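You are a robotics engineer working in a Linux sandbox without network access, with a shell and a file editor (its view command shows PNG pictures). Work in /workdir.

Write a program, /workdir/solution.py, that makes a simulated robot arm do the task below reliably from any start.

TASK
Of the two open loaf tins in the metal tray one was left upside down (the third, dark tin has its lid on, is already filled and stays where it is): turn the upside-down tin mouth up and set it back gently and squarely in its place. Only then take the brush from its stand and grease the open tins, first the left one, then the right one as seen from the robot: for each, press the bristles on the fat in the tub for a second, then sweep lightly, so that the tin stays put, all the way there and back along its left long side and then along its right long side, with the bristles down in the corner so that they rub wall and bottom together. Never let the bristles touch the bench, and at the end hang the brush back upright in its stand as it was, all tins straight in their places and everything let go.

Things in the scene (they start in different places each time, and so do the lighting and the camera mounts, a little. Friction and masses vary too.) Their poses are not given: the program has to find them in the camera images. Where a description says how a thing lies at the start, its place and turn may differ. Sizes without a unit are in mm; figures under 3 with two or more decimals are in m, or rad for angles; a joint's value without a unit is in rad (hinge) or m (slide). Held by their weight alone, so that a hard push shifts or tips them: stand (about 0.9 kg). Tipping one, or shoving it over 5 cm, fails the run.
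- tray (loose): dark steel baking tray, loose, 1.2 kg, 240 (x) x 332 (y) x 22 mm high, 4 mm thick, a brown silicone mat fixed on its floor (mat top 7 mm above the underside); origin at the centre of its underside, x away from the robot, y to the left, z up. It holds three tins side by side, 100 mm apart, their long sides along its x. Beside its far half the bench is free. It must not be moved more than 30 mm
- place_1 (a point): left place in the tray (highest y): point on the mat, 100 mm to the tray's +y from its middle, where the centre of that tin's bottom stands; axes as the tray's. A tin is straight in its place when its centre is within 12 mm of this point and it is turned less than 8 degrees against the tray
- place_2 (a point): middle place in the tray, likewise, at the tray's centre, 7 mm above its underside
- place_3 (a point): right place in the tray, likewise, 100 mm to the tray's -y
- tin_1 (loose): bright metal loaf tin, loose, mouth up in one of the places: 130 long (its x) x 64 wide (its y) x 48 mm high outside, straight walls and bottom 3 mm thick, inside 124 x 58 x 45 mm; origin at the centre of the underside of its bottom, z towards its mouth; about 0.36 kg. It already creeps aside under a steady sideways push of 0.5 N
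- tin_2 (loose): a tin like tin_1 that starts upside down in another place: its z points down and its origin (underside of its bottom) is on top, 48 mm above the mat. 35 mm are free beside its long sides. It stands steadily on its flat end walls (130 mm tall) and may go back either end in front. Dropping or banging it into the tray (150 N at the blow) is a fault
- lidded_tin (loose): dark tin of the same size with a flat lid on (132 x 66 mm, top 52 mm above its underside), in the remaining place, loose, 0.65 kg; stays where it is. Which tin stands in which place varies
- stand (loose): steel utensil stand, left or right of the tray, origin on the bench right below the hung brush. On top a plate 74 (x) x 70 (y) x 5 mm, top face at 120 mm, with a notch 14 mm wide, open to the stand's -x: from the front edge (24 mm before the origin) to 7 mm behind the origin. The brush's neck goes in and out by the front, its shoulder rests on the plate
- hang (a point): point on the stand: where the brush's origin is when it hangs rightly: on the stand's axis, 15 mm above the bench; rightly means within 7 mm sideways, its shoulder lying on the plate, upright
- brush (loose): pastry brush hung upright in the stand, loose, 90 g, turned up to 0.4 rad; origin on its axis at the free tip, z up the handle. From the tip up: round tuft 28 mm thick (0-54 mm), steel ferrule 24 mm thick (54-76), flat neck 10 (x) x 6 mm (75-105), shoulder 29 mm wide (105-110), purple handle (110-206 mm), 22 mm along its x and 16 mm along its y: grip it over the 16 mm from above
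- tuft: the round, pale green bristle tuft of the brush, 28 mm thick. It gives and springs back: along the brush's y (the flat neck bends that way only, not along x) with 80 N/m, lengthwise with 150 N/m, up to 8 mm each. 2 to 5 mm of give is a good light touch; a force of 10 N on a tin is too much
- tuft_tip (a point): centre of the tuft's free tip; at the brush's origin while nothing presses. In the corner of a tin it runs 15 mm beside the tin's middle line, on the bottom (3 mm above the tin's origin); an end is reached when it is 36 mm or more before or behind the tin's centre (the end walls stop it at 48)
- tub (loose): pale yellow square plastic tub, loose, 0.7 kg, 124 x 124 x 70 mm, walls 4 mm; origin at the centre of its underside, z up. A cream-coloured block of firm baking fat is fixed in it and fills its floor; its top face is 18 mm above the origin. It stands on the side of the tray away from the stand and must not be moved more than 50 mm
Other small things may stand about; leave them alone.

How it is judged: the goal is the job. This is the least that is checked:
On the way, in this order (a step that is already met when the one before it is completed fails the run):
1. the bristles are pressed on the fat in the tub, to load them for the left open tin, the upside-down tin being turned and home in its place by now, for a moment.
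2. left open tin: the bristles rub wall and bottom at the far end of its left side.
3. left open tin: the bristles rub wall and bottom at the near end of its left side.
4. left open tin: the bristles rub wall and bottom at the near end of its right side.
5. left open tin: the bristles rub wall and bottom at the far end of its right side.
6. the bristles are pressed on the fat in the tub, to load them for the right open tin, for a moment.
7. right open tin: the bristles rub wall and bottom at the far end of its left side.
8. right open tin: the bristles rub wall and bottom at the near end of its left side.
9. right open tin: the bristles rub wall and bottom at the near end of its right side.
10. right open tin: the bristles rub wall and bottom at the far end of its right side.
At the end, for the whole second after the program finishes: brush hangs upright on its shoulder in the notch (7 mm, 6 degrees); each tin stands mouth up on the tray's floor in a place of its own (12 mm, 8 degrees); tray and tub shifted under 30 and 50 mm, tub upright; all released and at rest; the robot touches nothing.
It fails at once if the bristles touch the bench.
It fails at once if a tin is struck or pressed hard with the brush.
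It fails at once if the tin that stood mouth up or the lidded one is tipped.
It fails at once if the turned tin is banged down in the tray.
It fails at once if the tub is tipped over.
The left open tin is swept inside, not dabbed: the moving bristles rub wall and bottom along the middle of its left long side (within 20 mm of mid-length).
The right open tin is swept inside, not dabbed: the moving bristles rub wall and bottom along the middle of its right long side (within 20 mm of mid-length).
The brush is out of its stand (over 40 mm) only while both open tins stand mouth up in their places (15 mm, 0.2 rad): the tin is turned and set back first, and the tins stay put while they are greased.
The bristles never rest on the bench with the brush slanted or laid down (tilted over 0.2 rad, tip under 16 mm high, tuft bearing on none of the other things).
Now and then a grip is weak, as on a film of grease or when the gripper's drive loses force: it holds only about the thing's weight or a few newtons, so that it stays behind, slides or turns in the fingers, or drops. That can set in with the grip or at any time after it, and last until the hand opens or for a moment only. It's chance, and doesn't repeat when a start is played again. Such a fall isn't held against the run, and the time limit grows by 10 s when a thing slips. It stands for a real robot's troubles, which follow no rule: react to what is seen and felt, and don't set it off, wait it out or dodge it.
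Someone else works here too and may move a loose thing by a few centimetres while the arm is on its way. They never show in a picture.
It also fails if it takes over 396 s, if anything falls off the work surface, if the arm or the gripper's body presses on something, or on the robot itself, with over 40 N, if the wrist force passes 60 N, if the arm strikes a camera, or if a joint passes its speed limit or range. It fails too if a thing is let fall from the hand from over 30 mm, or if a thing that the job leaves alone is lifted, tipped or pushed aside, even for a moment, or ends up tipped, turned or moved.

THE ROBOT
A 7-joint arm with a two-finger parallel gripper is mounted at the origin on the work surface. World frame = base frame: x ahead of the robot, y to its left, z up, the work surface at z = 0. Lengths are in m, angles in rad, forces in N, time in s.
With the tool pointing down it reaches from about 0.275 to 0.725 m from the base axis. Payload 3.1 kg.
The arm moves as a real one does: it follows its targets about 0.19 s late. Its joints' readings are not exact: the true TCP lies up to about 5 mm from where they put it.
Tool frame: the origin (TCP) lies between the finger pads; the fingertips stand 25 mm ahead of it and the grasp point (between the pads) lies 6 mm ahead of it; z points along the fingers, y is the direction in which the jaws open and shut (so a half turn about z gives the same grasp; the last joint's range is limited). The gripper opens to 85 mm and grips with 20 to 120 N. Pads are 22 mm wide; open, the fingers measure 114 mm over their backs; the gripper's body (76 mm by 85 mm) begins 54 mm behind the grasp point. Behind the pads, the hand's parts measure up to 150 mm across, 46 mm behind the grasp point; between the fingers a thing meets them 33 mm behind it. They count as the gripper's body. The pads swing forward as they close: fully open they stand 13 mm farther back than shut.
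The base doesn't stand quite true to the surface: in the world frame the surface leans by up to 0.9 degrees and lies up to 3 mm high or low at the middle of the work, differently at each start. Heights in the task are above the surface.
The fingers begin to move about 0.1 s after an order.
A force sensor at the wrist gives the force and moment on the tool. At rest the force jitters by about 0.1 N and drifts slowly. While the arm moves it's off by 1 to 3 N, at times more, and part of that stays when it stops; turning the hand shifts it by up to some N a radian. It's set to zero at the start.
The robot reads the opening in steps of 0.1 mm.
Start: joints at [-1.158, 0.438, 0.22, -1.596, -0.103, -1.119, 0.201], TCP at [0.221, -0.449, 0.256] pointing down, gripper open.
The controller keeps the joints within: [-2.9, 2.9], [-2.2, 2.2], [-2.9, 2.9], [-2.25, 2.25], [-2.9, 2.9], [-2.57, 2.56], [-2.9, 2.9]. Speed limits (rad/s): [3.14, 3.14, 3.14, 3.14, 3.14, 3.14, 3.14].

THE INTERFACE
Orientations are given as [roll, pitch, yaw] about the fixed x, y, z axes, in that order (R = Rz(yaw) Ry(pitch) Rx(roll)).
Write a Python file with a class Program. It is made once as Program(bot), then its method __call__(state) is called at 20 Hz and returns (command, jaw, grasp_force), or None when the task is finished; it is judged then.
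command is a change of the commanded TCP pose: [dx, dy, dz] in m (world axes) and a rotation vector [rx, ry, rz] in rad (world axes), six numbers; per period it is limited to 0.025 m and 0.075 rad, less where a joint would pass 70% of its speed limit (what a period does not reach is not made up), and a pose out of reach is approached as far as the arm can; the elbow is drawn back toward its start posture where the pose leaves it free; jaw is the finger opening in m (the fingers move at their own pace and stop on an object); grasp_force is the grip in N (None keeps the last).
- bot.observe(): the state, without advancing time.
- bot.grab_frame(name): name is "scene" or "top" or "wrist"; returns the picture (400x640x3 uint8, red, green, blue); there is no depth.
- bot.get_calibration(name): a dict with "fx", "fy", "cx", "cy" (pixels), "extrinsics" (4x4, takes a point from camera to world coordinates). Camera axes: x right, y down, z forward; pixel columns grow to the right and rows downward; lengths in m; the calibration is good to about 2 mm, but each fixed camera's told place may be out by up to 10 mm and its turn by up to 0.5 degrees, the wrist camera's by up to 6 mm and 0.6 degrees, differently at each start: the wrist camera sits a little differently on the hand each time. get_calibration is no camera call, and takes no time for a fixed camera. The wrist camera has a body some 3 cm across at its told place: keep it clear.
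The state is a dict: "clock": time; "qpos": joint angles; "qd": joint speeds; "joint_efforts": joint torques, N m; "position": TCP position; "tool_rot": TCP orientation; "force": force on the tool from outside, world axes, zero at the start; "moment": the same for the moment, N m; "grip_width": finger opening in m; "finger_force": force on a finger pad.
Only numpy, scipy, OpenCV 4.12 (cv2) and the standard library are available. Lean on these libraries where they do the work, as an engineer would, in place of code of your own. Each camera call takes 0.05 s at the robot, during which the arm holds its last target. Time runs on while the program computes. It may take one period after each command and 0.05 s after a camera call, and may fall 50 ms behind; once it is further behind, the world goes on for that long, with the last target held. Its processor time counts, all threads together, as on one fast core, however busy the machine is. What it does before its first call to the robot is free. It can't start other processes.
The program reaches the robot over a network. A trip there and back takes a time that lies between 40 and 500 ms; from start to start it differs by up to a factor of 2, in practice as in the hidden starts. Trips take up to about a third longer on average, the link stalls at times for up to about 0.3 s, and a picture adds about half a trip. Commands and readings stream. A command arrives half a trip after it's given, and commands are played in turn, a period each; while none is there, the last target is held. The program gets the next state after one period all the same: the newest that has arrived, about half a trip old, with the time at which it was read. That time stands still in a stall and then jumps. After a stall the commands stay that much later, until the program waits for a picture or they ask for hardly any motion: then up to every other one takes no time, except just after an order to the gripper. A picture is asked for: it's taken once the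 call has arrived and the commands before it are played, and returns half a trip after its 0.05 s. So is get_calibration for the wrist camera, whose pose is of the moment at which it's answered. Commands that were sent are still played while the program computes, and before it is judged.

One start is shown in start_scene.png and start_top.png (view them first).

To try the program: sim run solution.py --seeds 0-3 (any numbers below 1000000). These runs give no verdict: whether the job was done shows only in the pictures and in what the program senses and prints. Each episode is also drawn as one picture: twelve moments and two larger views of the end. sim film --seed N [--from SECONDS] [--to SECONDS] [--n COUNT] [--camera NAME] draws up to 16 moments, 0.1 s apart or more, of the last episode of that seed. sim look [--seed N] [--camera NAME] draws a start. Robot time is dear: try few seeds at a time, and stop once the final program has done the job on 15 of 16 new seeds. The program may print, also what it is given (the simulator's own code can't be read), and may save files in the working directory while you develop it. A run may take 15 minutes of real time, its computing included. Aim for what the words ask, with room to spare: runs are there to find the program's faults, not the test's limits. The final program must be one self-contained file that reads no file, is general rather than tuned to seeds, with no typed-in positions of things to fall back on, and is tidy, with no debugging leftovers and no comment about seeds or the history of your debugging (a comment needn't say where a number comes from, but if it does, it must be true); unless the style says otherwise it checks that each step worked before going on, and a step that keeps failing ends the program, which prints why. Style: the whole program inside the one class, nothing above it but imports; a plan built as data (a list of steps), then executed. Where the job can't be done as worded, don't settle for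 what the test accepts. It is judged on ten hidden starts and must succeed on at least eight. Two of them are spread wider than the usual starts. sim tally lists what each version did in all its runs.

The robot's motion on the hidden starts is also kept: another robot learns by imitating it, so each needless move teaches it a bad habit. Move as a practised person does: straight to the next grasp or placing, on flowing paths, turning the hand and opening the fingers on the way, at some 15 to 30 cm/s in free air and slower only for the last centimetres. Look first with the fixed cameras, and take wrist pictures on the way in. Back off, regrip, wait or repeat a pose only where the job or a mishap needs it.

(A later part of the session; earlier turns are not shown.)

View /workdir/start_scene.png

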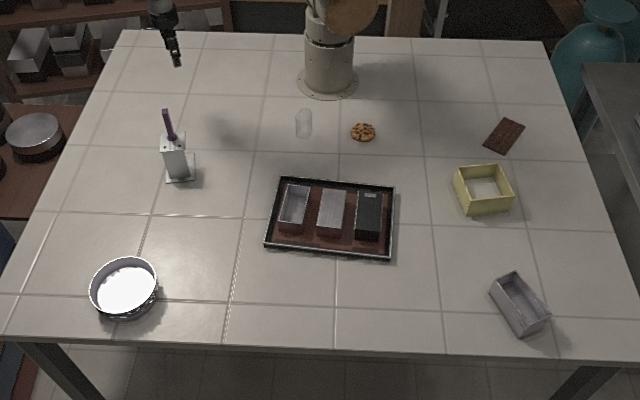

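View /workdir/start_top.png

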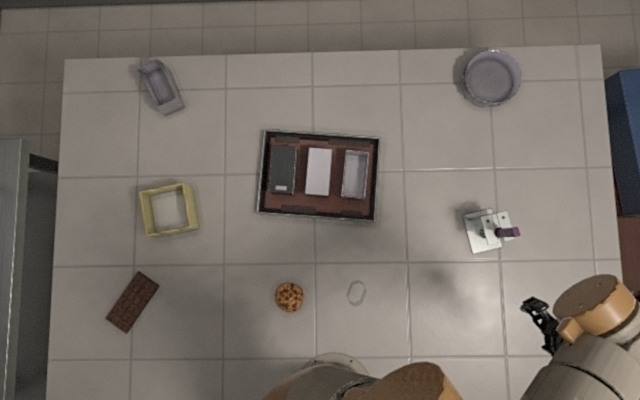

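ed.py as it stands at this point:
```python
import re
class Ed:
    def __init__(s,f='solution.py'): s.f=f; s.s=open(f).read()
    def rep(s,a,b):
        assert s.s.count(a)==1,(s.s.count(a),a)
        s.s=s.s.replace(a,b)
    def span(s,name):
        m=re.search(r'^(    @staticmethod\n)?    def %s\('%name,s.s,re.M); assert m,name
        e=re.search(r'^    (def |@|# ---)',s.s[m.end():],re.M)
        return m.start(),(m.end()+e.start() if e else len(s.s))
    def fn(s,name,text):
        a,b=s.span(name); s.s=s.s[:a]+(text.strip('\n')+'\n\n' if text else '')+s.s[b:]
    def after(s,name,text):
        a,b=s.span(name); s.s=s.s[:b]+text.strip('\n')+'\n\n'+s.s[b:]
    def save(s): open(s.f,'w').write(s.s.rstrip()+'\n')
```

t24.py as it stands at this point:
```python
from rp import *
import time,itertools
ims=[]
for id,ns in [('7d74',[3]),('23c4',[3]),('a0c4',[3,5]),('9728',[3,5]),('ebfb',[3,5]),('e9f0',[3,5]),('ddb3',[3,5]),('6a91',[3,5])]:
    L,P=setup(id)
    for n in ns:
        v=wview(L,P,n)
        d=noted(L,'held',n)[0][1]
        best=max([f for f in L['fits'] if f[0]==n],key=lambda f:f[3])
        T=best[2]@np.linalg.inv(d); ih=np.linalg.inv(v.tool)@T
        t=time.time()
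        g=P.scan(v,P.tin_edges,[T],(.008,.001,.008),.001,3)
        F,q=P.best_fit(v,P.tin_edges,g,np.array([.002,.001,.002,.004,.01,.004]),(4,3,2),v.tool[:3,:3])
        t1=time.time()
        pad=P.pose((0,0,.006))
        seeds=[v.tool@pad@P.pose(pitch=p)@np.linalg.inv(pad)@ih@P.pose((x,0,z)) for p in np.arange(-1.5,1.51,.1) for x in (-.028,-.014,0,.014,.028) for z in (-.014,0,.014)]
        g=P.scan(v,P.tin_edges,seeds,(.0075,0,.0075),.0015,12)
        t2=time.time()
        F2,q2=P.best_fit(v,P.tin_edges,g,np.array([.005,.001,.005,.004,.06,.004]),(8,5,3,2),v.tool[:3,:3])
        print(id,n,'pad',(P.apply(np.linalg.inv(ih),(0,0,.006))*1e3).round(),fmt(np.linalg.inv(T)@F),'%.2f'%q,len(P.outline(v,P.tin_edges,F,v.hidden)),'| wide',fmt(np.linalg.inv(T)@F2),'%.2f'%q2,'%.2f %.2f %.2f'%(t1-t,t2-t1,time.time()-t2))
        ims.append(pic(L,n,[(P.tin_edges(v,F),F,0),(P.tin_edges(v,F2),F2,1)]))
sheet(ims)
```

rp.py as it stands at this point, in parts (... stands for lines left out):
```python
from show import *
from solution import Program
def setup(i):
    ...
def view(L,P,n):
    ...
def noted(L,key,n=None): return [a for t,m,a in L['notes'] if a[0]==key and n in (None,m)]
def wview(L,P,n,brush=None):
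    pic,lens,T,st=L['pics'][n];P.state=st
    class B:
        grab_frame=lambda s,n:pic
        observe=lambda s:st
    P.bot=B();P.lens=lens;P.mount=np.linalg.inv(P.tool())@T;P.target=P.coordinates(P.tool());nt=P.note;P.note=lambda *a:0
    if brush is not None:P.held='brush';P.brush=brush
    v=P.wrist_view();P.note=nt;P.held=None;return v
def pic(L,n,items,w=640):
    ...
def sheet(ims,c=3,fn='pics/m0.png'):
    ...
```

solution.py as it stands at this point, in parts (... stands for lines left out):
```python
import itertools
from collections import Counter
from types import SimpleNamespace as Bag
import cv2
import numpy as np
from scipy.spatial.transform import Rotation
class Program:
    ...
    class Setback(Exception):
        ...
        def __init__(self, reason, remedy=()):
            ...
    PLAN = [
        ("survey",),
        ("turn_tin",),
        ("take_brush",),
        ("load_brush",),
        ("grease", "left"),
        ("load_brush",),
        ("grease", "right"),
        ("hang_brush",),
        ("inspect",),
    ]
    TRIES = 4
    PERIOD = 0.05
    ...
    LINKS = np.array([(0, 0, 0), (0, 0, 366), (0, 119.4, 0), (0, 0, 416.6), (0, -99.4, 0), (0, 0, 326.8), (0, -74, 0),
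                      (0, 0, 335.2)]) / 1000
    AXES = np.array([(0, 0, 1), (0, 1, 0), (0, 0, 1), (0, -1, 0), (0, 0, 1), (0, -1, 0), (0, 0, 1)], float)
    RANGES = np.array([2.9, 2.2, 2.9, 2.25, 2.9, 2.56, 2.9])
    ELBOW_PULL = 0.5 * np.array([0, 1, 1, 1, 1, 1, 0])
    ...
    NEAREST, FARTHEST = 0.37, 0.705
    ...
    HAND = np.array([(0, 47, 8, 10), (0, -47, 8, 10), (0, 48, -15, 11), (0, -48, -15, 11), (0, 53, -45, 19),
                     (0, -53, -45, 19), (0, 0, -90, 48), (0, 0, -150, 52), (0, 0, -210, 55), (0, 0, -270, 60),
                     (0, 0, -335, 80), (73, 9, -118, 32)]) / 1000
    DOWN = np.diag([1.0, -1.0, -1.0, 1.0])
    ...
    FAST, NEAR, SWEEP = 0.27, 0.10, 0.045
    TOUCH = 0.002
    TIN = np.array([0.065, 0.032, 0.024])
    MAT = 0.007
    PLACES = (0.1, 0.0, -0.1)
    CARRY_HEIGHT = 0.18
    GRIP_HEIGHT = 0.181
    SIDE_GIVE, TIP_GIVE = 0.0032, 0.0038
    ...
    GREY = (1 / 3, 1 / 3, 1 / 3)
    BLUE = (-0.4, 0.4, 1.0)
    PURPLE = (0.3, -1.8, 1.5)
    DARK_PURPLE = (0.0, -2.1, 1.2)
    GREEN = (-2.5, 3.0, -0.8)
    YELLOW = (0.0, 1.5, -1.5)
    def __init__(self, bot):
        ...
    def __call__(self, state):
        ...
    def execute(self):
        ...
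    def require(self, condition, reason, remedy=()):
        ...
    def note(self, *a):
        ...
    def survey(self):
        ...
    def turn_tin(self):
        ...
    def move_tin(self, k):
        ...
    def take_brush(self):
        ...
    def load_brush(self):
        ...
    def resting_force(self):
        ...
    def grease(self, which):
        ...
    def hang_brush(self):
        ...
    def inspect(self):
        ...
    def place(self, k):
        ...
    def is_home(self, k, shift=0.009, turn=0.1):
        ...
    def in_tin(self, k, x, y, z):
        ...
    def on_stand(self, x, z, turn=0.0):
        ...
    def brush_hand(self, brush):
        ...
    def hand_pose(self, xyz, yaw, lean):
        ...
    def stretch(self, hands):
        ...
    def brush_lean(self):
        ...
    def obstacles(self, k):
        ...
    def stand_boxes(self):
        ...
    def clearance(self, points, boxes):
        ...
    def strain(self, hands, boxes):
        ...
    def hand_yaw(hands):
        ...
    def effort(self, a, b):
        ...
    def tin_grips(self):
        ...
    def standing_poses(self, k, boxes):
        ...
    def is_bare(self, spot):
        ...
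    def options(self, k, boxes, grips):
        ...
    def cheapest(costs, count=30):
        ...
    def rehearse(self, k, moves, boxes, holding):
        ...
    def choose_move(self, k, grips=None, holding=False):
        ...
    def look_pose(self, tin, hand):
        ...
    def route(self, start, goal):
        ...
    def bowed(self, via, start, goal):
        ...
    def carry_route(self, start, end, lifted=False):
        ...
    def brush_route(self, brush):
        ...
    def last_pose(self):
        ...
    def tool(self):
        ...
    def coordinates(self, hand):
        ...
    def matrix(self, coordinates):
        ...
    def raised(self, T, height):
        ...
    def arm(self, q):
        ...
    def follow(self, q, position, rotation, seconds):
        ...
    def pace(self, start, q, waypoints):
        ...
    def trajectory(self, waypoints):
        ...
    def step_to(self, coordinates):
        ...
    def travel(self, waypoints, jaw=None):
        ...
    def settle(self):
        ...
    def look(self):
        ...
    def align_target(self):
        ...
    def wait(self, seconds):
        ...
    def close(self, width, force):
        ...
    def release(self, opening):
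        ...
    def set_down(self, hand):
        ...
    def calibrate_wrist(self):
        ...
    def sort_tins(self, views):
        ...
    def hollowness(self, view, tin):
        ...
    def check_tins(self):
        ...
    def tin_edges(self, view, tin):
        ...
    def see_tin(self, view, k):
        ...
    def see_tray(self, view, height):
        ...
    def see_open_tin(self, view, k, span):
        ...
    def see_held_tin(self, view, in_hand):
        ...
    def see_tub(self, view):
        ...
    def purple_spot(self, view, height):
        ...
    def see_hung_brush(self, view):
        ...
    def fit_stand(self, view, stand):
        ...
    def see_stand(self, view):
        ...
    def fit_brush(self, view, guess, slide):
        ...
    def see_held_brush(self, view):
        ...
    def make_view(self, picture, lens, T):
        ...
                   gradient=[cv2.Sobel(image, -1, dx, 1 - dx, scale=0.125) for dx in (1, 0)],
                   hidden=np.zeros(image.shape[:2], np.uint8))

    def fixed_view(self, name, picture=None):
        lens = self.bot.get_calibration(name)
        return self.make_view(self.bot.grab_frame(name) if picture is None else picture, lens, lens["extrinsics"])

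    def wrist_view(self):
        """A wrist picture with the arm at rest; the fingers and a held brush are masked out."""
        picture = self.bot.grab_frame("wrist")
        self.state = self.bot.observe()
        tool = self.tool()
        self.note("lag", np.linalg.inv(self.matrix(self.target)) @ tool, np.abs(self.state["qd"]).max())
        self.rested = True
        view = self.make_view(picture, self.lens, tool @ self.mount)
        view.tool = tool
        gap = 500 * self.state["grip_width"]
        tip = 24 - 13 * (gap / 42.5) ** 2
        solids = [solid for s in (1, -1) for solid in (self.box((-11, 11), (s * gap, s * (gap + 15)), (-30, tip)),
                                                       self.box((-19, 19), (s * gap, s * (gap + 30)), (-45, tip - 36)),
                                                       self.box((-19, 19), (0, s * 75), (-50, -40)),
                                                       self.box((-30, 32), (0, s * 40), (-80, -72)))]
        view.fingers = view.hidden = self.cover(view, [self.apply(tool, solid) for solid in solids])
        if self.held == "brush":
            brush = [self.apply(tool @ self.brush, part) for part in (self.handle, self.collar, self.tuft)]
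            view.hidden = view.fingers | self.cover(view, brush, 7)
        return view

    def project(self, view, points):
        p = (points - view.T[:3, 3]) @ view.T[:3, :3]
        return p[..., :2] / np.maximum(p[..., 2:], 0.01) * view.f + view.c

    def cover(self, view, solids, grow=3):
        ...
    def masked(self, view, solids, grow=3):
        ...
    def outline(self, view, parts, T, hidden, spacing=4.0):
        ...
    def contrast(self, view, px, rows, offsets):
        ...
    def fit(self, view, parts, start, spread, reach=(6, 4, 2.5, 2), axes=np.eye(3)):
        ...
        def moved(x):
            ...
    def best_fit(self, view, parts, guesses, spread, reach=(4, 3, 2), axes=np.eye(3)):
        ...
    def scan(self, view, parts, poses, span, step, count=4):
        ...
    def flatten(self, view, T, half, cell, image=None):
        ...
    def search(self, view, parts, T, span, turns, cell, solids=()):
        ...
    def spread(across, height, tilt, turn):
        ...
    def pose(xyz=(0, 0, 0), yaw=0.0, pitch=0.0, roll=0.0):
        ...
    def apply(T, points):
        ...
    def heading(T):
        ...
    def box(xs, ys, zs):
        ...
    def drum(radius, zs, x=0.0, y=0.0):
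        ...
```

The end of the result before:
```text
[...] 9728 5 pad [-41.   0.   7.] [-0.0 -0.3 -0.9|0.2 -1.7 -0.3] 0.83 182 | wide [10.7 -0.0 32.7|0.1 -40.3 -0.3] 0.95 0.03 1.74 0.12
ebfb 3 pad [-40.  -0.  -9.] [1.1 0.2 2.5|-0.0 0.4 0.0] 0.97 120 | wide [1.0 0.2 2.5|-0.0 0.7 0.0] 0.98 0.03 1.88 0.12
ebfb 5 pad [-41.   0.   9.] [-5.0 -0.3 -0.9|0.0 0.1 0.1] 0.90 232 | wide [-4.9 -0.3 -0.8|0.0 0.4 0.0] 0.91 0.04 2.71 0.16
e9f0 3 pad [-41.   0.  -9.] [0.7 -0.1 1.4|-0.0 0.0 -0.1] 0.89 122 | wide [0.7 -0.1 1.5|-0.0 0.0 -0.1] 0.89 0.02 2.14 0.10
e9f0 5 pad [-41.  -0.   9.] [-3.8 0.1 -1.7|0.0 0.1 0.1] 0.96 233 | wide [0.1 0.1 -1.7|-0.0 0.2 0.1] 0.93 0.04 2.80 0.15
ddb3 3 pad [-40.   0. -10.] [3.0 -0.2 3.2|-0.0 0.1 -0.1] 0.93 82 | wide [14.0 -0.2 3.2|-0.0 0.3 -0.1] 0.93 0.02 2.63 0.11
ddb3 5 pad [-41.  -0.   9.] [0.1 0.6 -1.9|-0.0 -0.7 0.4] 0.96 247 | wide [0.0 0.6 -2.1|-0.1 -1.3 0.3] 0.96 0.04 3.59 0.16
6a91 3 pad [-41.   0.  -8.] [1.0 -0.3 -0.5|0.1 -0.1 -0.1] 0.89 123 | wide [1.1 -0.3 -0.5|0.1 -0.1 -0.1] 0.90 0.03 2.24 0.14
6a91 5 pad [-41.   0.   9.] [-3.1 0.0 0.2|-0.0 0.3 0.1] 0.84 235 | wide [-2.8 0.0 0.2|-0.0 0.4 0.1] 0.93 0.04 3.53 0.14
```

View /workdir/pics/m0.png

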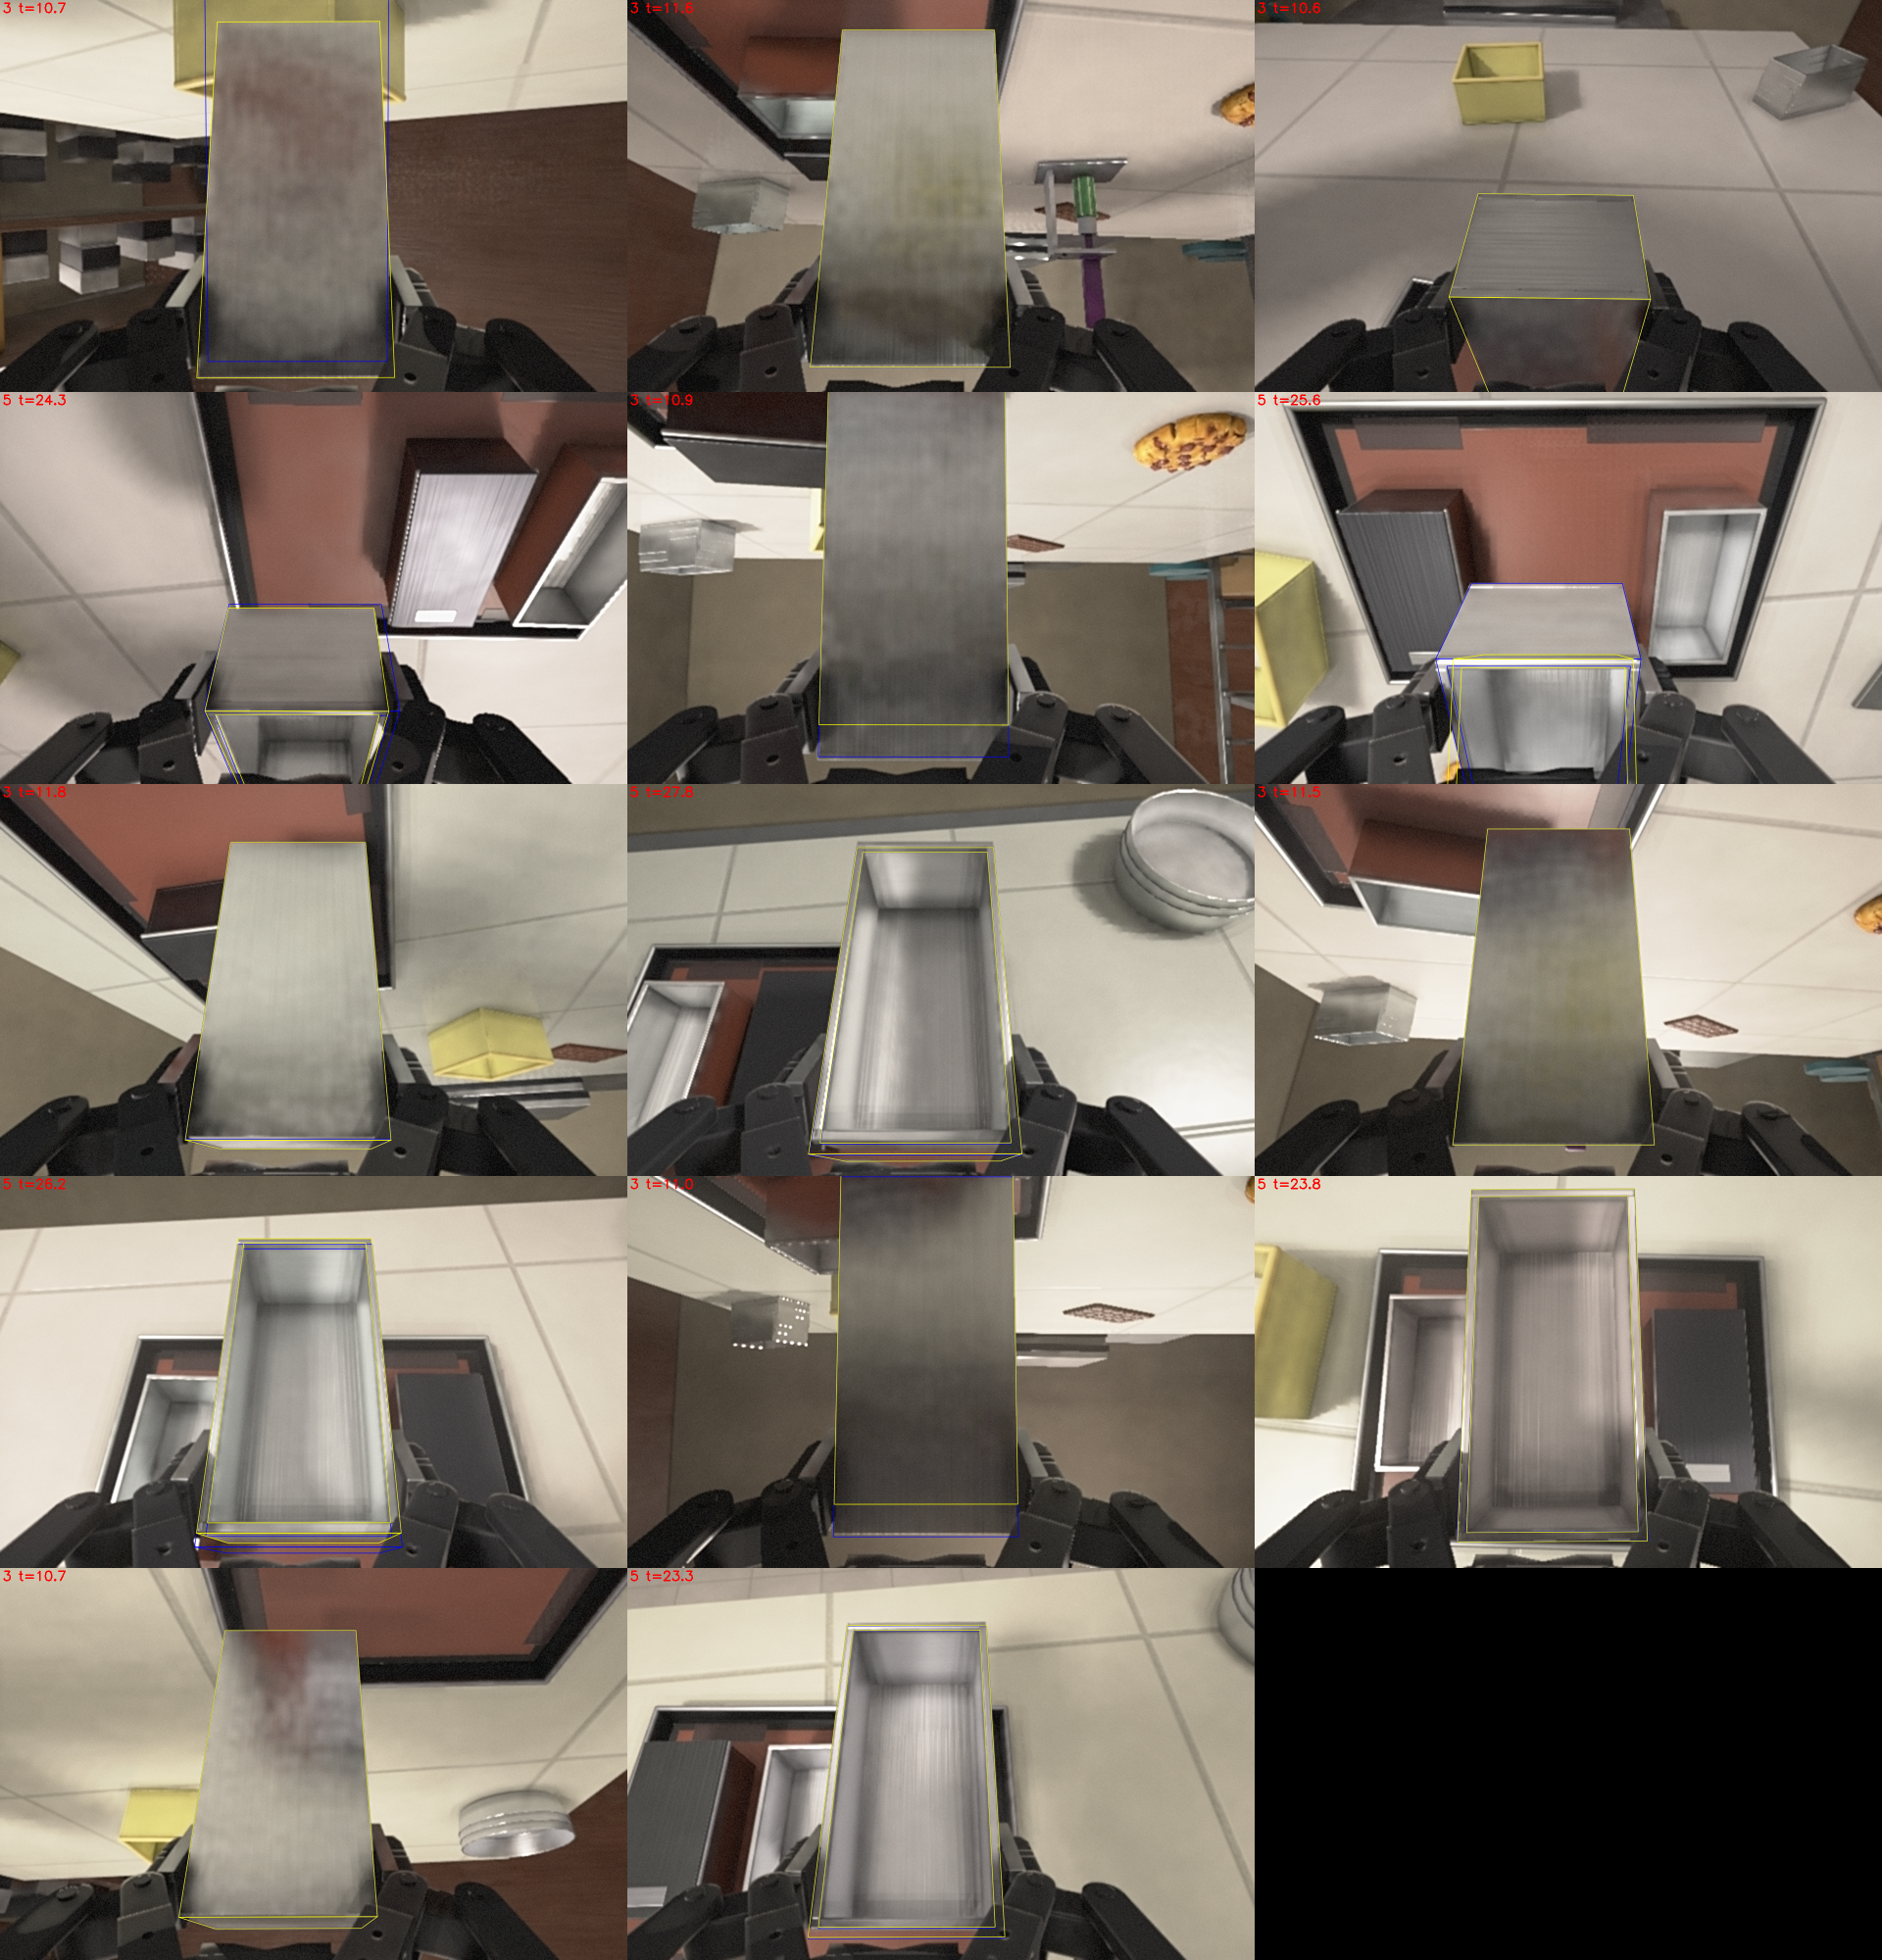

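```bash
cd /workdir && cat > t25.py <<'E'
from rp import *
ims=[]
for id,n in [('9728',2),('9728',3),('9728',5),('ddb3',3),('9728',7),('9728',10)]:
    L,P=setup(id);v=wview(L,P,n)
    im=cv2.resize(np.clip(L['pics'][n][0][:,:,::-1]*1.0+25,0,255).astype(np.uint8),None,fx=1.5,fy=1.5)
    m=cv2.resize(v.hidden,None,fx=1.5,fy=1.5)
    cv2.drawContours(im,cv2.findContours(m,cv2.RETR_LIST,cv2.CHAIN_APPROX_NONE)[0],-1,(0,255,0),1)
    ims.append(im[250:])
    print(fmt(P.mount),v.f,v.c,P.state['grip_width'])
sheet(ims,2)
E
python3 t25.py
```

View /workdir/pics/m0.png

```text
[74.5 10.1 -117.2|-16.8 0.0 90.0] [375.99643692 375.99643692] [322.4034567  199.25856451] 0.084
[74.5 10.1 -117.2|-16.8 0.0 90.0] [375.99643692 375.99643692] [322.4034567  199.25856451] 0.06279
[74.5 10.1 -117.2|-16.8 0.0 90.0] [375.99643692 375.99643692] [322.4034567  199.25856451] 0.06279
[74.4 6.1 -117.3|-16.8 0.0 90.0] [375.99643692 375.99643692] [322.4034567  199.25856451] 0.062475
[74.5 10.1 -117.2|-16.8 0.0 90.0] [375.99643692 375.99643692] [322.4034567  199.25856451] 0.059955
[74.5 10.1 -117.2|-16.8 0.0 90.0] [375.99643692 375.99643692] [322.4034567  199.25856451] 0.01533
```

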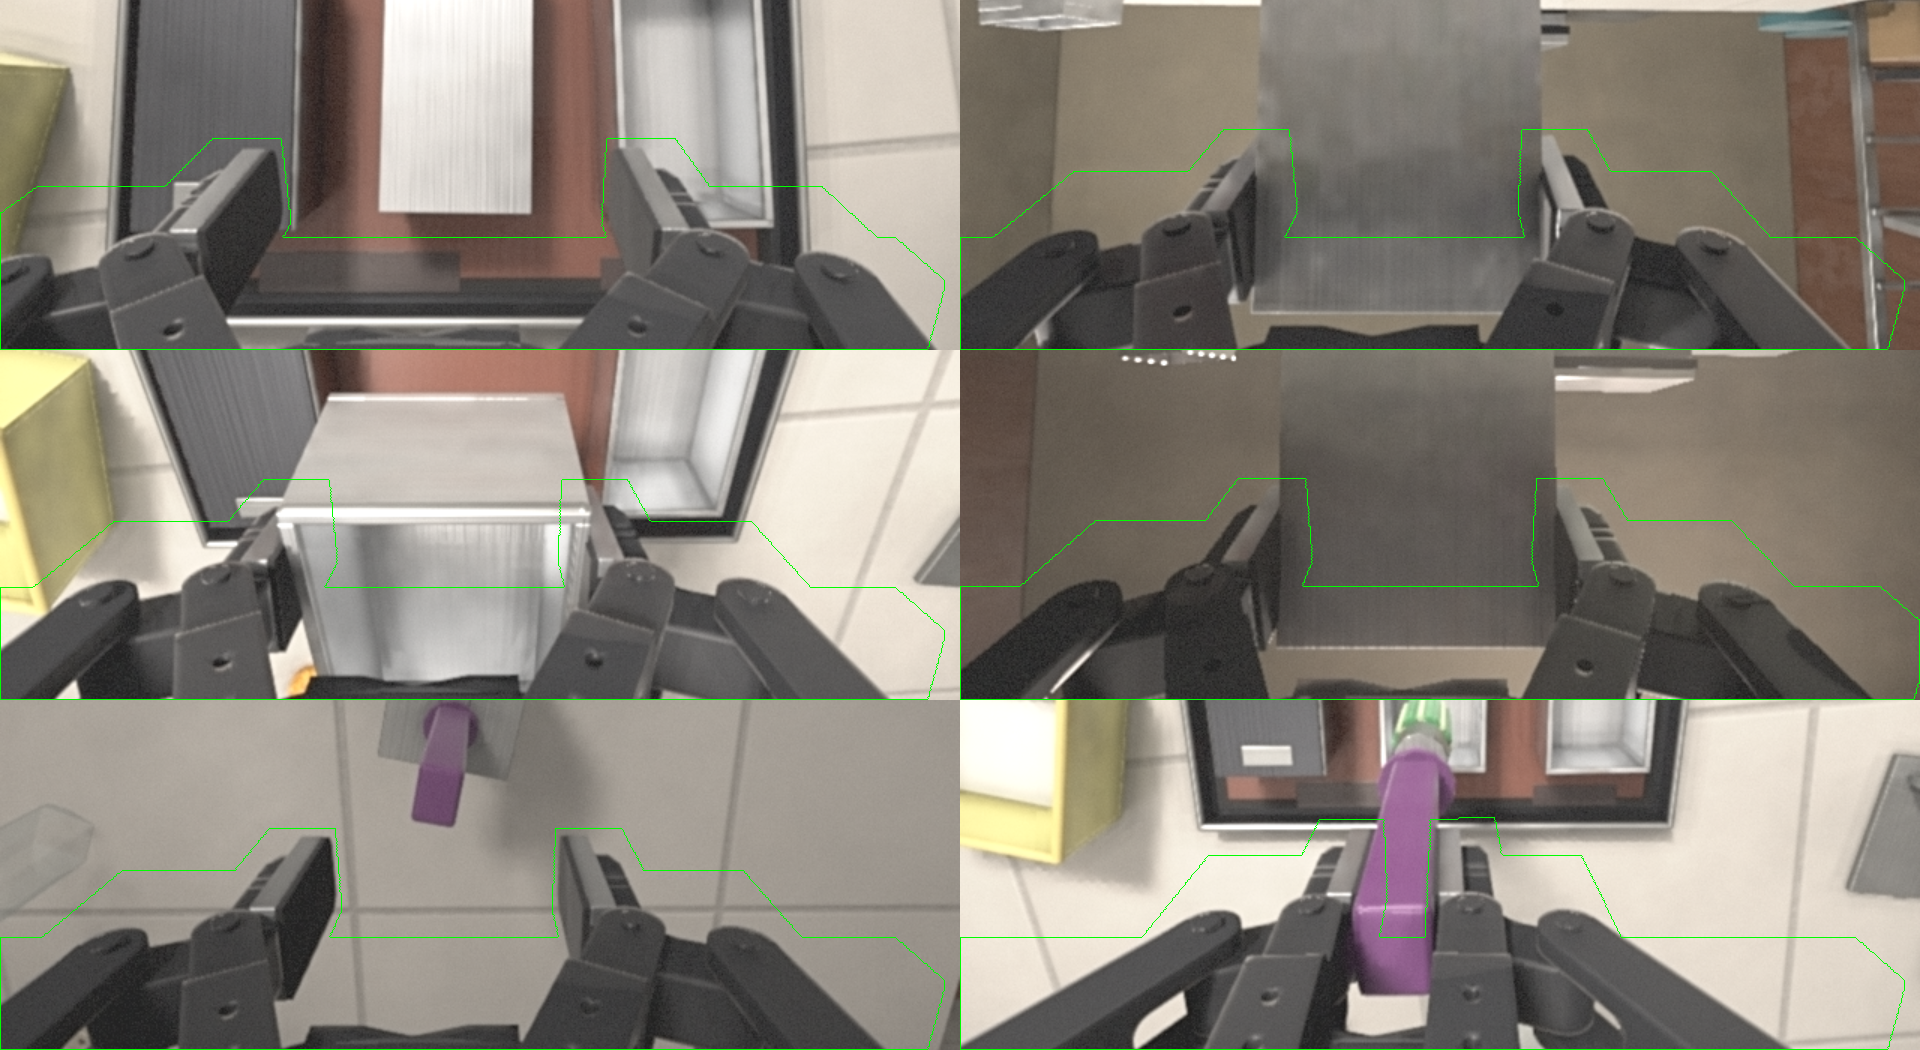

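```bash
cd /workdir && cat > e3.py <<'E'
from ed import Ed
e=Ed()
e.fn('wrist_view','''
    def wrist_view(self):
        """A wrist picture with the arm at rest; what the hand and a held brush hide is masked out."""
        picture = self.bot.grab_frame("wrist")
        self.state = self.bot.observe()
        self.rested = True
        view = self.make_view(picture, self.lens, self.tool() @ self.mount)
        view.tool = self.tool()
        gap = 500 * self.state["grip_width"]
        tip = 24 - 13 * (gap / 42.5) ** 2
        solids = [self.box((-30, 31), (-30, 30), (-80, -72))]
        for s in (1, -1):
            root = self.box((-20, 20), (s * 9, s * 60), (-80,))
            solids.append(np.r_[root, self.box((-20, 20), (s * (gap + 3), s * (gap + 45)), (tip - 52,))])
            if self.held != "tin":
                solids.append(self.box((-11, 11), (s * gap, s * (gap + 15)), (tip - 44, tip)))
                solids.append(self.box((-14, 14), (s * (gap + 6), s * (gap + 30)), (tip - 50, tip - 36)))
        if self.held == "brush":
            solids += [self.apply(self.brush, part) for part in (self.handle, self.collar, self.tuft)]
        return self.masked(view, [self.apply(view.tool, solid) for solid in solids], 4)
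''')
e.save()
E
python3 e3.py; sed -i 's/def wview(L,P,n,brush=None):/def wview(L,P,n,brush=None,held=None):/; s/    if brush is not None:P.held/    P.held=held\n    if brush is not None:P.held/' rp.py; sed -i "s/v=wview(L,P,n)/v=wview(L,P,n,held='tin' if n in (3,5) else None)/" t25.py t24.py; python3 t25.py >/dev/null; cp pics/m0.png pics/m1.png; python3 t24.py
```

View /workdir/pics/m1.png

```text
7d74 3 pad [-39.  -0. -10.] [-0.7 -0.3 5.4|0.1 -0.3 -0.1] 0.52 164 | wide [-3.6 -0.2 9.9|-0.0 -12.8 -0.1] 0.89 0.03 4.27 0.17
23c4 3 pad [-40.  -0. -10.] [1.9 -0.2 -1.1|0.1 -0.6 -0.2] 0.88 203 | wide [1.9 -0.2 -1.4|0.1 -0.9 -0.2] 0.89 0.05 4.00 0.13
a0c4 3 pad [ 42.  -0. -10.] [-0.3 -0.4 0.4|-0.6 0.4 0.3] 0.88 231 | wide [-0.1 -0.3 0.3|-0.6 0.4 0.3] 0.88 0.04 2.92 0.17
a0c4 5 pad [41. -0.  9.] [-9.3 1.2 1.9|-0.3 -0.4 -0.1] 0.68 290 | wide [-16.3 0.0 -3.4|-0.2 -1.6 -0.0] 0.82 0.06 3.41 0.20
9728 3 pad [-40.   0. -10.] [2.4 0.1 -0.1|-0.0 0.2 -0.0] 0.85 160 | wide [2.4 0.1 -0.1|0.0 0.2 0.0] 0.85 0.03 3.59 0.12
9728 5 pad [-41.   0.   7.] [1.4 0.2 -3.3|0.3 -1.2 -0.2] 0.71 311 | wide [1.2 -0.7 42.6|0.1 -39.9 -0.4] 0.83 0.04 3.08 0.19
ebfb 3 pad [-40.  -0.  -9.] [1.4 0.2 2.3|-0.0 -0.2 0.0] 0.86 306 | wide [1.4 0.2 2.3|-0.0 -0.2 0.0] 0.87 0.04 2.91 0.15
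ebfb 5 pad [-41.   0.   9.] [-0.9 -0.2 -0.9|0.1 0.1 -0.0] 0.80 502 | wide [-0.9 -0.2 -1.0|0.1 0.1 -0.0] 0.80 0.07 5.18 0.27
e9f0 3 pad [-41.   0.  -9.] [1.0 -0.2 1.6|0.0 -0.2 -0.0] 0.86 207 | wide [1.0 -0.2 1.5|0.0 -0.2 -0.0] 0.86 0.03 3.57 0.14
e9f0 5 pad [-41.  -0.   9.] [0.4 0.1 -1.7|-0.1 0.4 0.1] 0.86 505 | wide [0.3 0.1 -2.0|0.0 0.5 0.0] 0.86 0.08 4.77 0.26
ddb3 3 pad [-40.   0. -10.] [4.3 -0.1 3.3|-0.1 0.5 -0.2] 0.79 164 | wide [4.1 -0.2 3.8|-0.0 1.4 -0.0] 0.83 0.03 3.46 0.15
ddb3 5 pad [-41.  -0.   9.] [0.2 0.6 -2.0|-0.0 -0.9 0.4] 0.86 409 | wide [0.2 0.6 -2.1|-0.0 -1.1 0.4] 0.87 0.16 5.46 0.24
6a91 3 pad [-41.   0.  -8.] [1.4 -0.3 -0.5|0.1 -0.5 -0.2] 0.85 293 | wide [1.4 -0.3 -0.5|0.1 -0.6 -0.2] 0.85 0.04 3.43 0.18
6a91 5 pad [-41.   0.   9.] [-0.4 0.1 -0.2|0.0 0.4 0.1] 0.77 392 | wide [-0.3 0.0 -0.5|-0.0 0.2 0.2] 0.77 0.10 4.77 0.22
```

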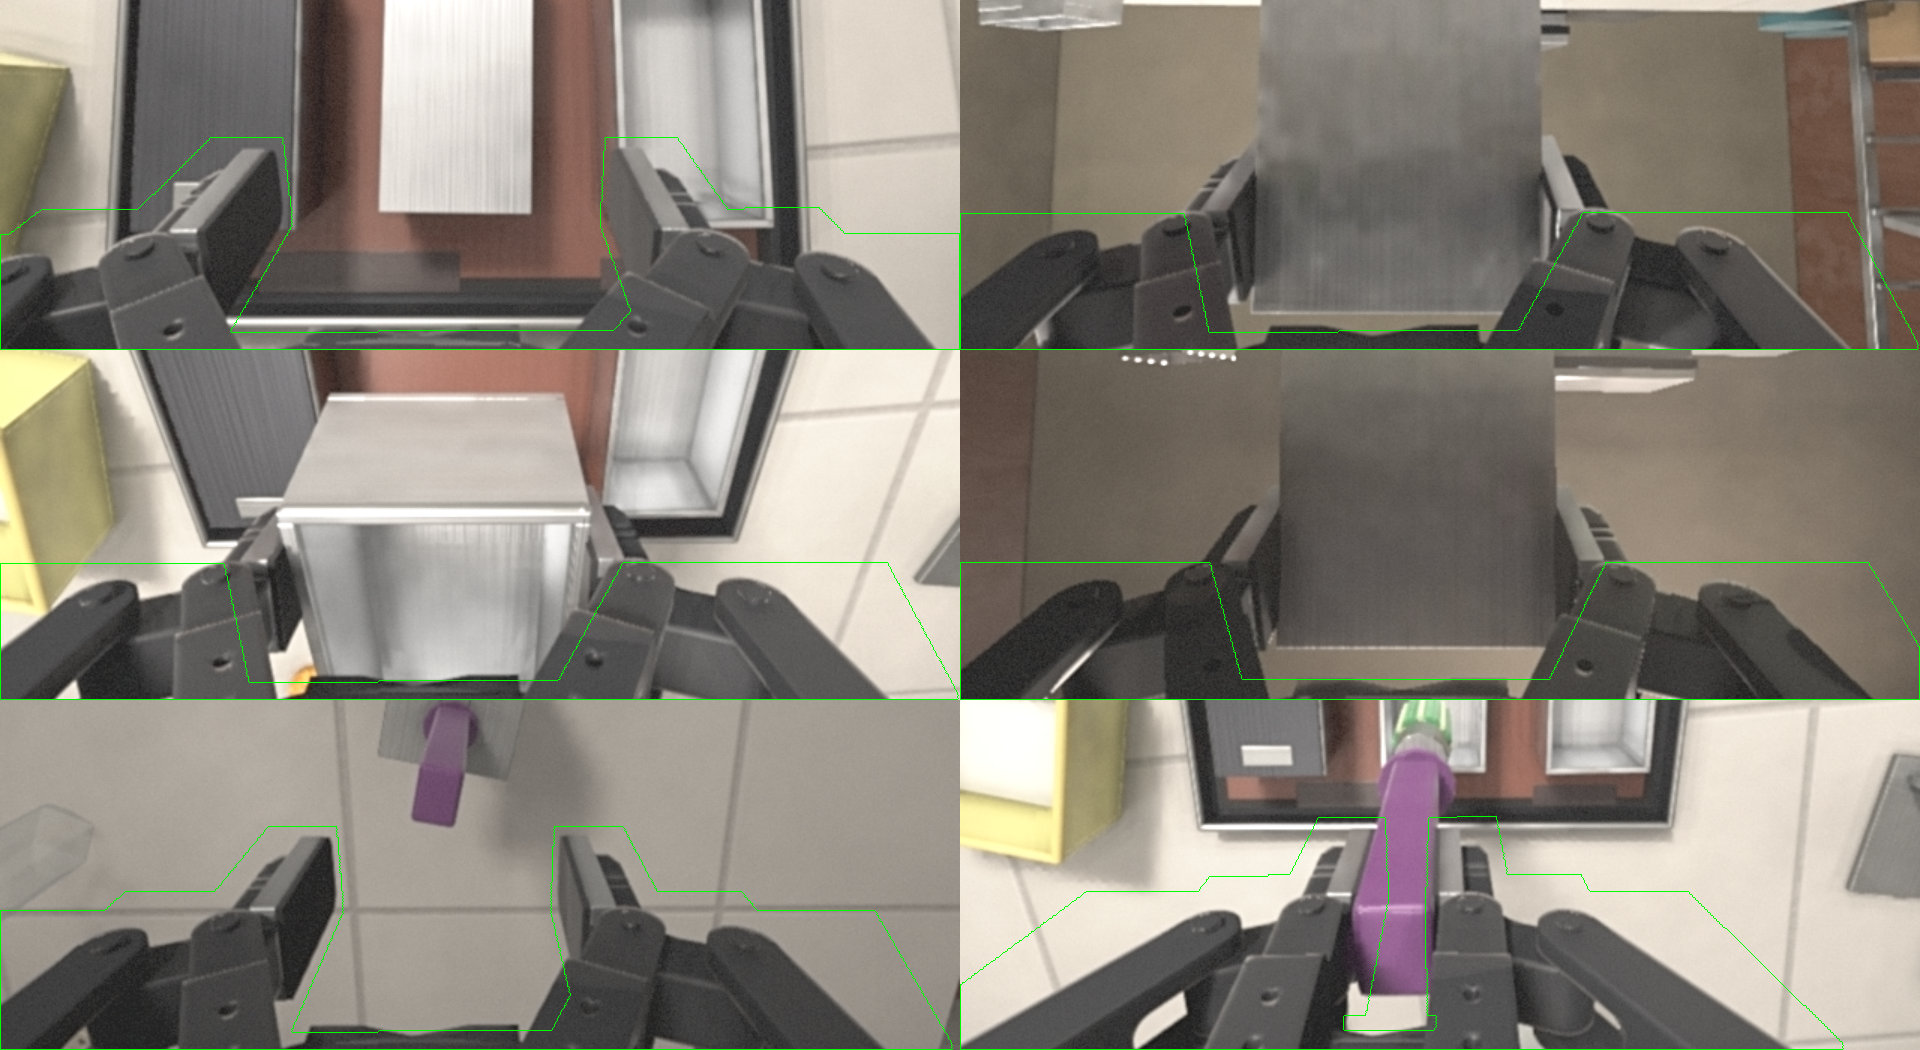

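```bash
cd /workdir && python3 - <<'E'
from ed import Ed
e=Ed()
e.rep("self.box((-30, 31), (-30, 30), (-80, -72))","self.box((-30, 34), (-30, 30), (-80, -72))")
e.rep("(s * 9, s * 60)","(s * 4, s * 60)")
e.rep("(s * (gap + 3), s * (gap + 45))","(s * (gap - 1), s * (gap + 45))")
e.save()
E
cat > t26.py <<'E'
from rp import *
ims=[]
for id,n in [('9728',5),('a0c4',5),('6a91',5),('ddb3',3)]:
    L,P=setup(id)
    v=wview(L,P,n,held='tin')
    d=noted(L,'held',n)[0][1]
    best=max([f for f in L['fits'] if f[0]==n],key=lambda f:f[3])
    T=best[2]@np.linalg.inv(d); ih=np.linalg.inv(v.tool)@T
    pad=P.pose((0,0,.006))
    seeds=[v.tool@pad@P.pose(pitch=p)@np.linalg.inv(pad)@ih@P.pose((x,0,0)) for p in np.arange(-.1,.11,.05) for x in (-.014,0,.014)]
    g=P.scan(v,P.tin_edges,seeds,(.008,.001,.008),.001,6)
    for G in g:
        F,q=P.fit(v,P.tin_edges,G,np.array([.004,.001,.004,.004,.03,.004]),(5,4,3,2),v.tool[:3,:3]);print(id,fmt(np.linalg.inv(T)@G),fmt(np.linalg.inv(T)@F),q)
    F,q=P.best_fit(v,P.tin_edges,g,np.array([.004,.001,.004,.004,.03,.004]),(5,4,3,2),v.tool[:3,:3])
    M=dict(L);M['fits']=[];im=overlay(M,n,3,False)
    rows=P.outline(v,P.tin_edges,F,v.hidden);px=P.project(v,P.apply(F,rows[:,:3]));e=P.contrast(v,px,rows,np.array([-.5,0,.5])).max(1)
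    for p,x in zip(px,e):cv2.circle(im,tuple(((p+.5)*3).astype(int)),1,(0,255,0) if x>.04 else (0,255,255) if x>.02 else (0,0,255),-1)
    ims.append(im[500:,480:1440])
sheet(ims,2)
E
python3 t26.py
```

View /workdir/pics/m0.png

```text
9728 [0.4 -0.0 0.1|-0.0 -2.9 -0.0] [-0.2 -0.2 -0.2|0.3 -2.0 -0.2] 0.8356643356643356
9728 [4.0 1.0 -8.0|0.0 0.0 0.0] [4.4 1.1 -8.8|0.2 0.2 -0.3] 0.7148014440433214
9728 [-1.7 1.0 3.0|-0.0 -2.9 -0.0] [-0.3 -0.2 -0.2|0.3 -2.0 -0.2] 0.8181818181818182
9728 [0.0 0.0 -4.0|0.0 0.0 0.0] [-0.2 -0.3 -0.3|0.3 -2.0 -0.2] 0.8216783216783217
9728 [2.0 -1.0 -6.0|0.0 0.0 0.0] [-0.2 -0.3 -0.3|0.3 -2.0 -0.2] 0.8175438596491228
9728 [-0.0 0.0 -1.0|0.0 0.0 0.0] [-0.2 -0.1 -1.2|0.0 0.0 -0.0] 0.7964912280701755
a0c4 [-16.4 0.0 -4.9|-0.0 -2.9 -0.0] [-16.0 0.1 -3.0|-0.2 -1.4 -0.0] 0.8267716535433071
a0c4 [-15.0 -0.0 -1.0|-0.0 0.0 -0.0] [-14.9 0.0 -1.2|-0.2 -0.5 -0.0] 0.8359375
a0c4 [-10.2 1.0 5.5|0.0 2.9 0.0] [-11.2 0.8 3.9|-0.3 1.9 -0.1] 0.7701149425287356
a0c4 [-12.0 -1.0 1.0|-0.0 0.0 -0.0] [-14.5 -0.2 -0.7|-0.2 -0.3 -0.0] 0.8543307086614174
a0c4 [-13.4 0.0 -3.7|-0.0 -2.9 -0.0] [-15.0 0.1 -1.5|-0.2 -0.6 -0.1] 0.8046875
a0c4 [-15.5 0.0 -8.7|-0.0 -5.7 -0.0] [-15.0 0.1 -6.5|-0.2 -4.3 -0.1] 0.7846153846153846
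6a91 [0.0 -0.0 -1.0|0.0 0.0 -0.0] [-0.4 0.1 -0.2|0.0 0.5 0.2] 0.8223495702005731
6a91 [-1.4 0.0 -1.0|0.0 2.9 0.0] [-1.1 0.0 -0.5|-0.0 2.0 -0.0] 0.7851002865329513
6a91 [-4.0 -0.0 0.0|0.0 0.0 -0.0] [-3.1 0.0 -0.1|-0.0 -0.2 0.1] 0.8426229508196721
6a91 [-2.5 -0.0 -0.1|-0.0 -2.9 -0.0] [-2.2 0.0 0.1|-0.0 -0.7 0.0] 0.8096676737160121
6a91 [-1.3 0.0 2.0|0.0 2.9 0.0] [-0.4 0.1 -0.1|-0.0 0.6 0.2] 0.7965616045845272
6a91 [1.6 0.0 -1.1|0.0 2.9 0.0] [1.7 0.0 -0.7|-0.0 2.5 -0.0] 0.6931216931216931
ddb3 [6.0 -1.0 -2.0|0.0 0.0 0.0] [6.2 -1.3 -2.2|-0.0 -0.1 -0.0] 0.6423841059602649
ddb3 [5.6 -1.0 -1.7|-0.0 -2.9 0.0] [5.1 -0.7 0.4|0.1 -3.0 0.2] 0.6666666666666666
ddb3 [0.0 0.0 4.0|0.0 0.0 0.0] [0.9 -0.1 3.6|-0.0 1.0 -0.2] 0.5923566878980892
ddb3 [-3.0 0.0 4.0|0.0 0.0 0.0] [-3.5 -0.1 3.7|-0.0 1.0 -0.2] 0.5686274509803921
ddb3 [3.0 0.0 4.0|0.0 0.0 0.0] [4.2 -0.2 3.6|-0.0 1.0 -0.1] 0.8333333333333334
ddb3 [-6.0 0.0 4.0|0.0 0.0 0.0] [-6.8 -0.1 3.7|-0.0 0.9 -0.2] 0.5496688741721855
```

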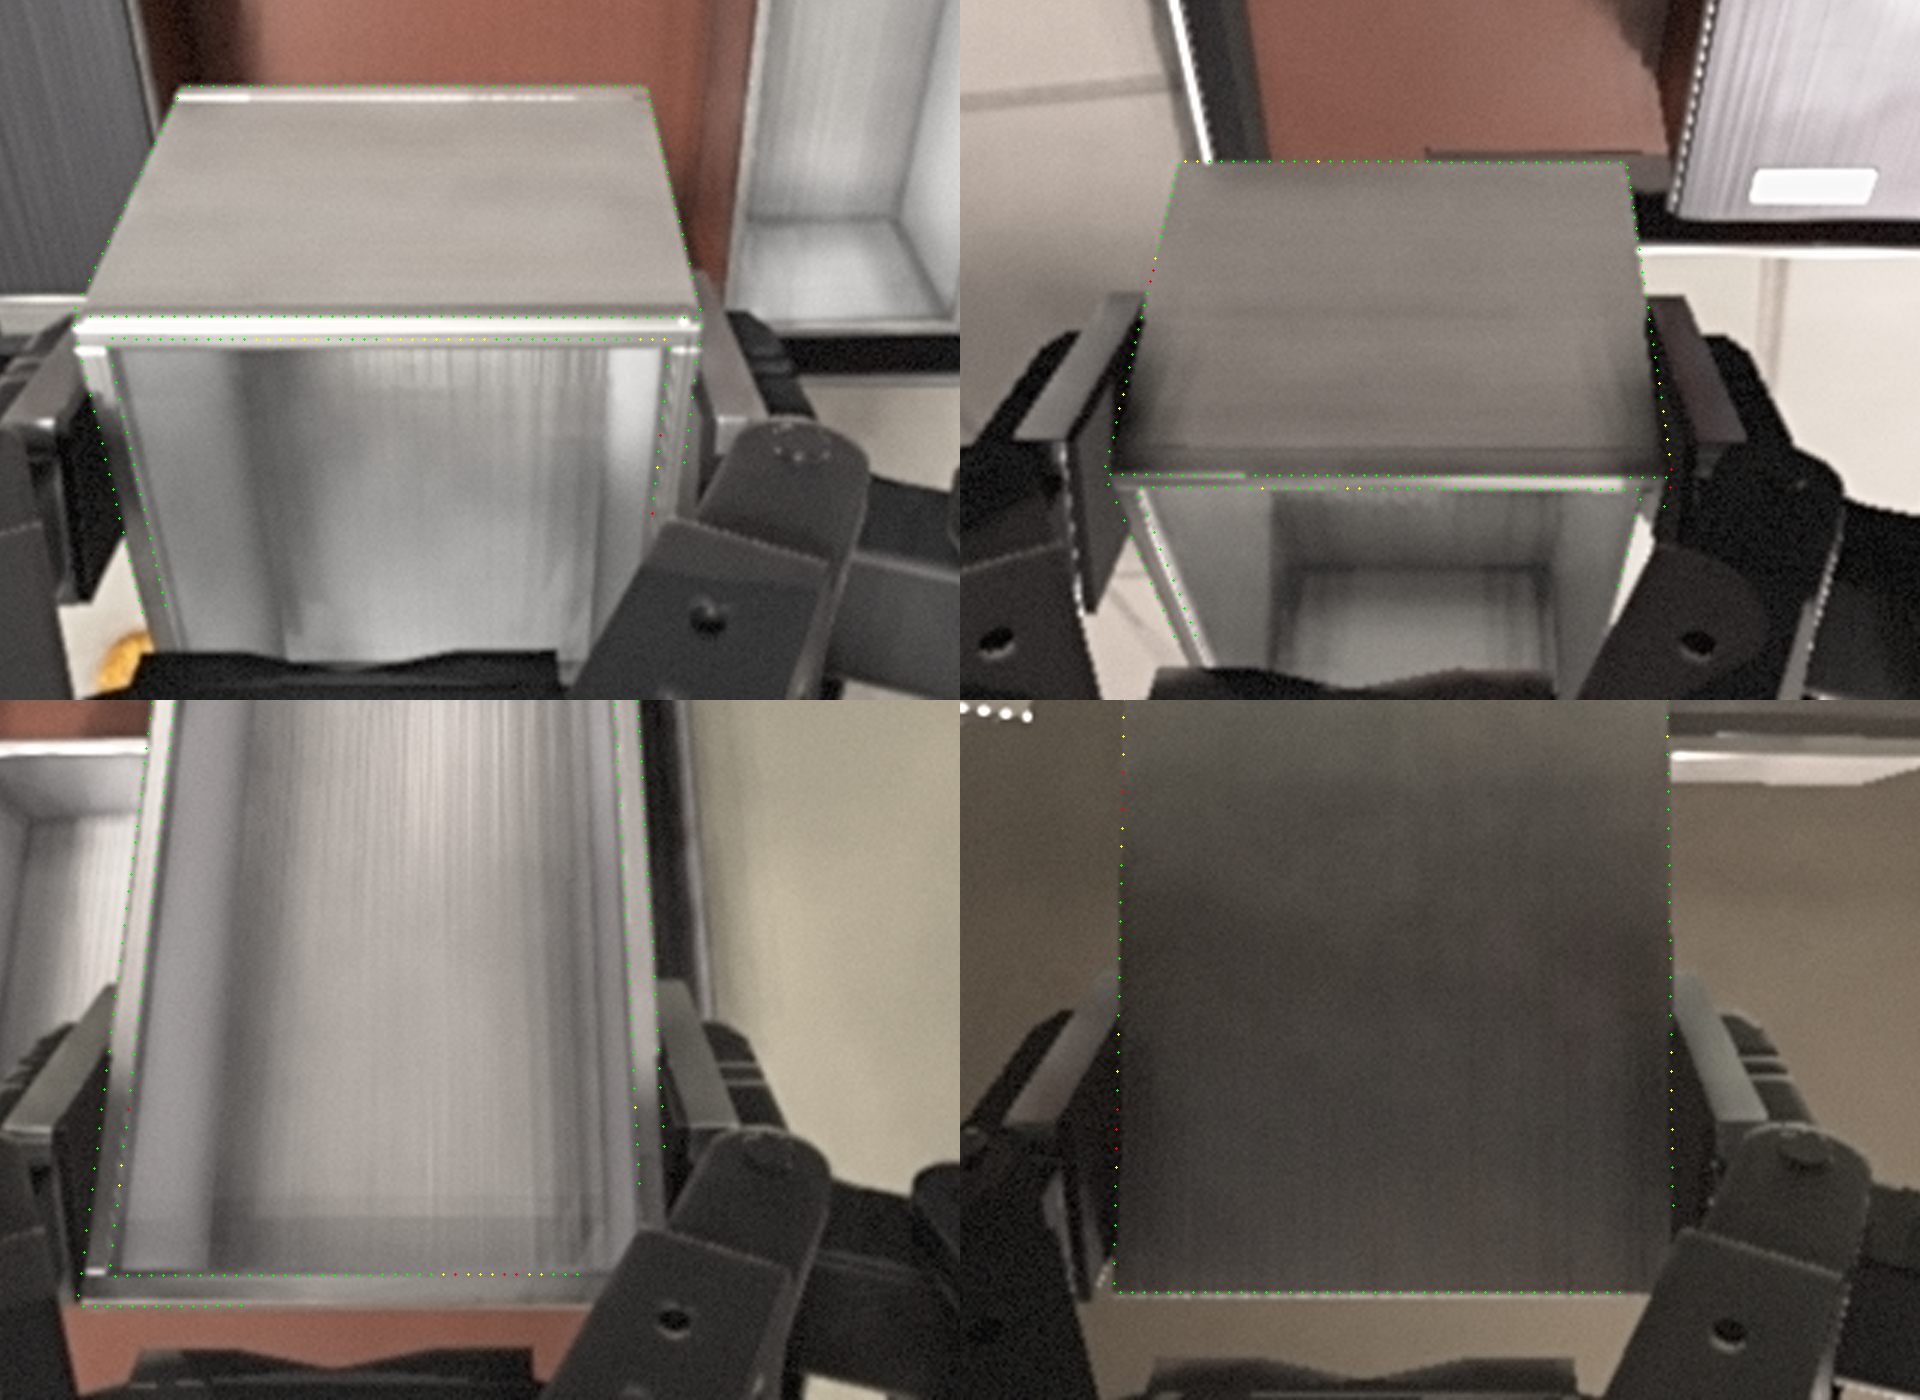

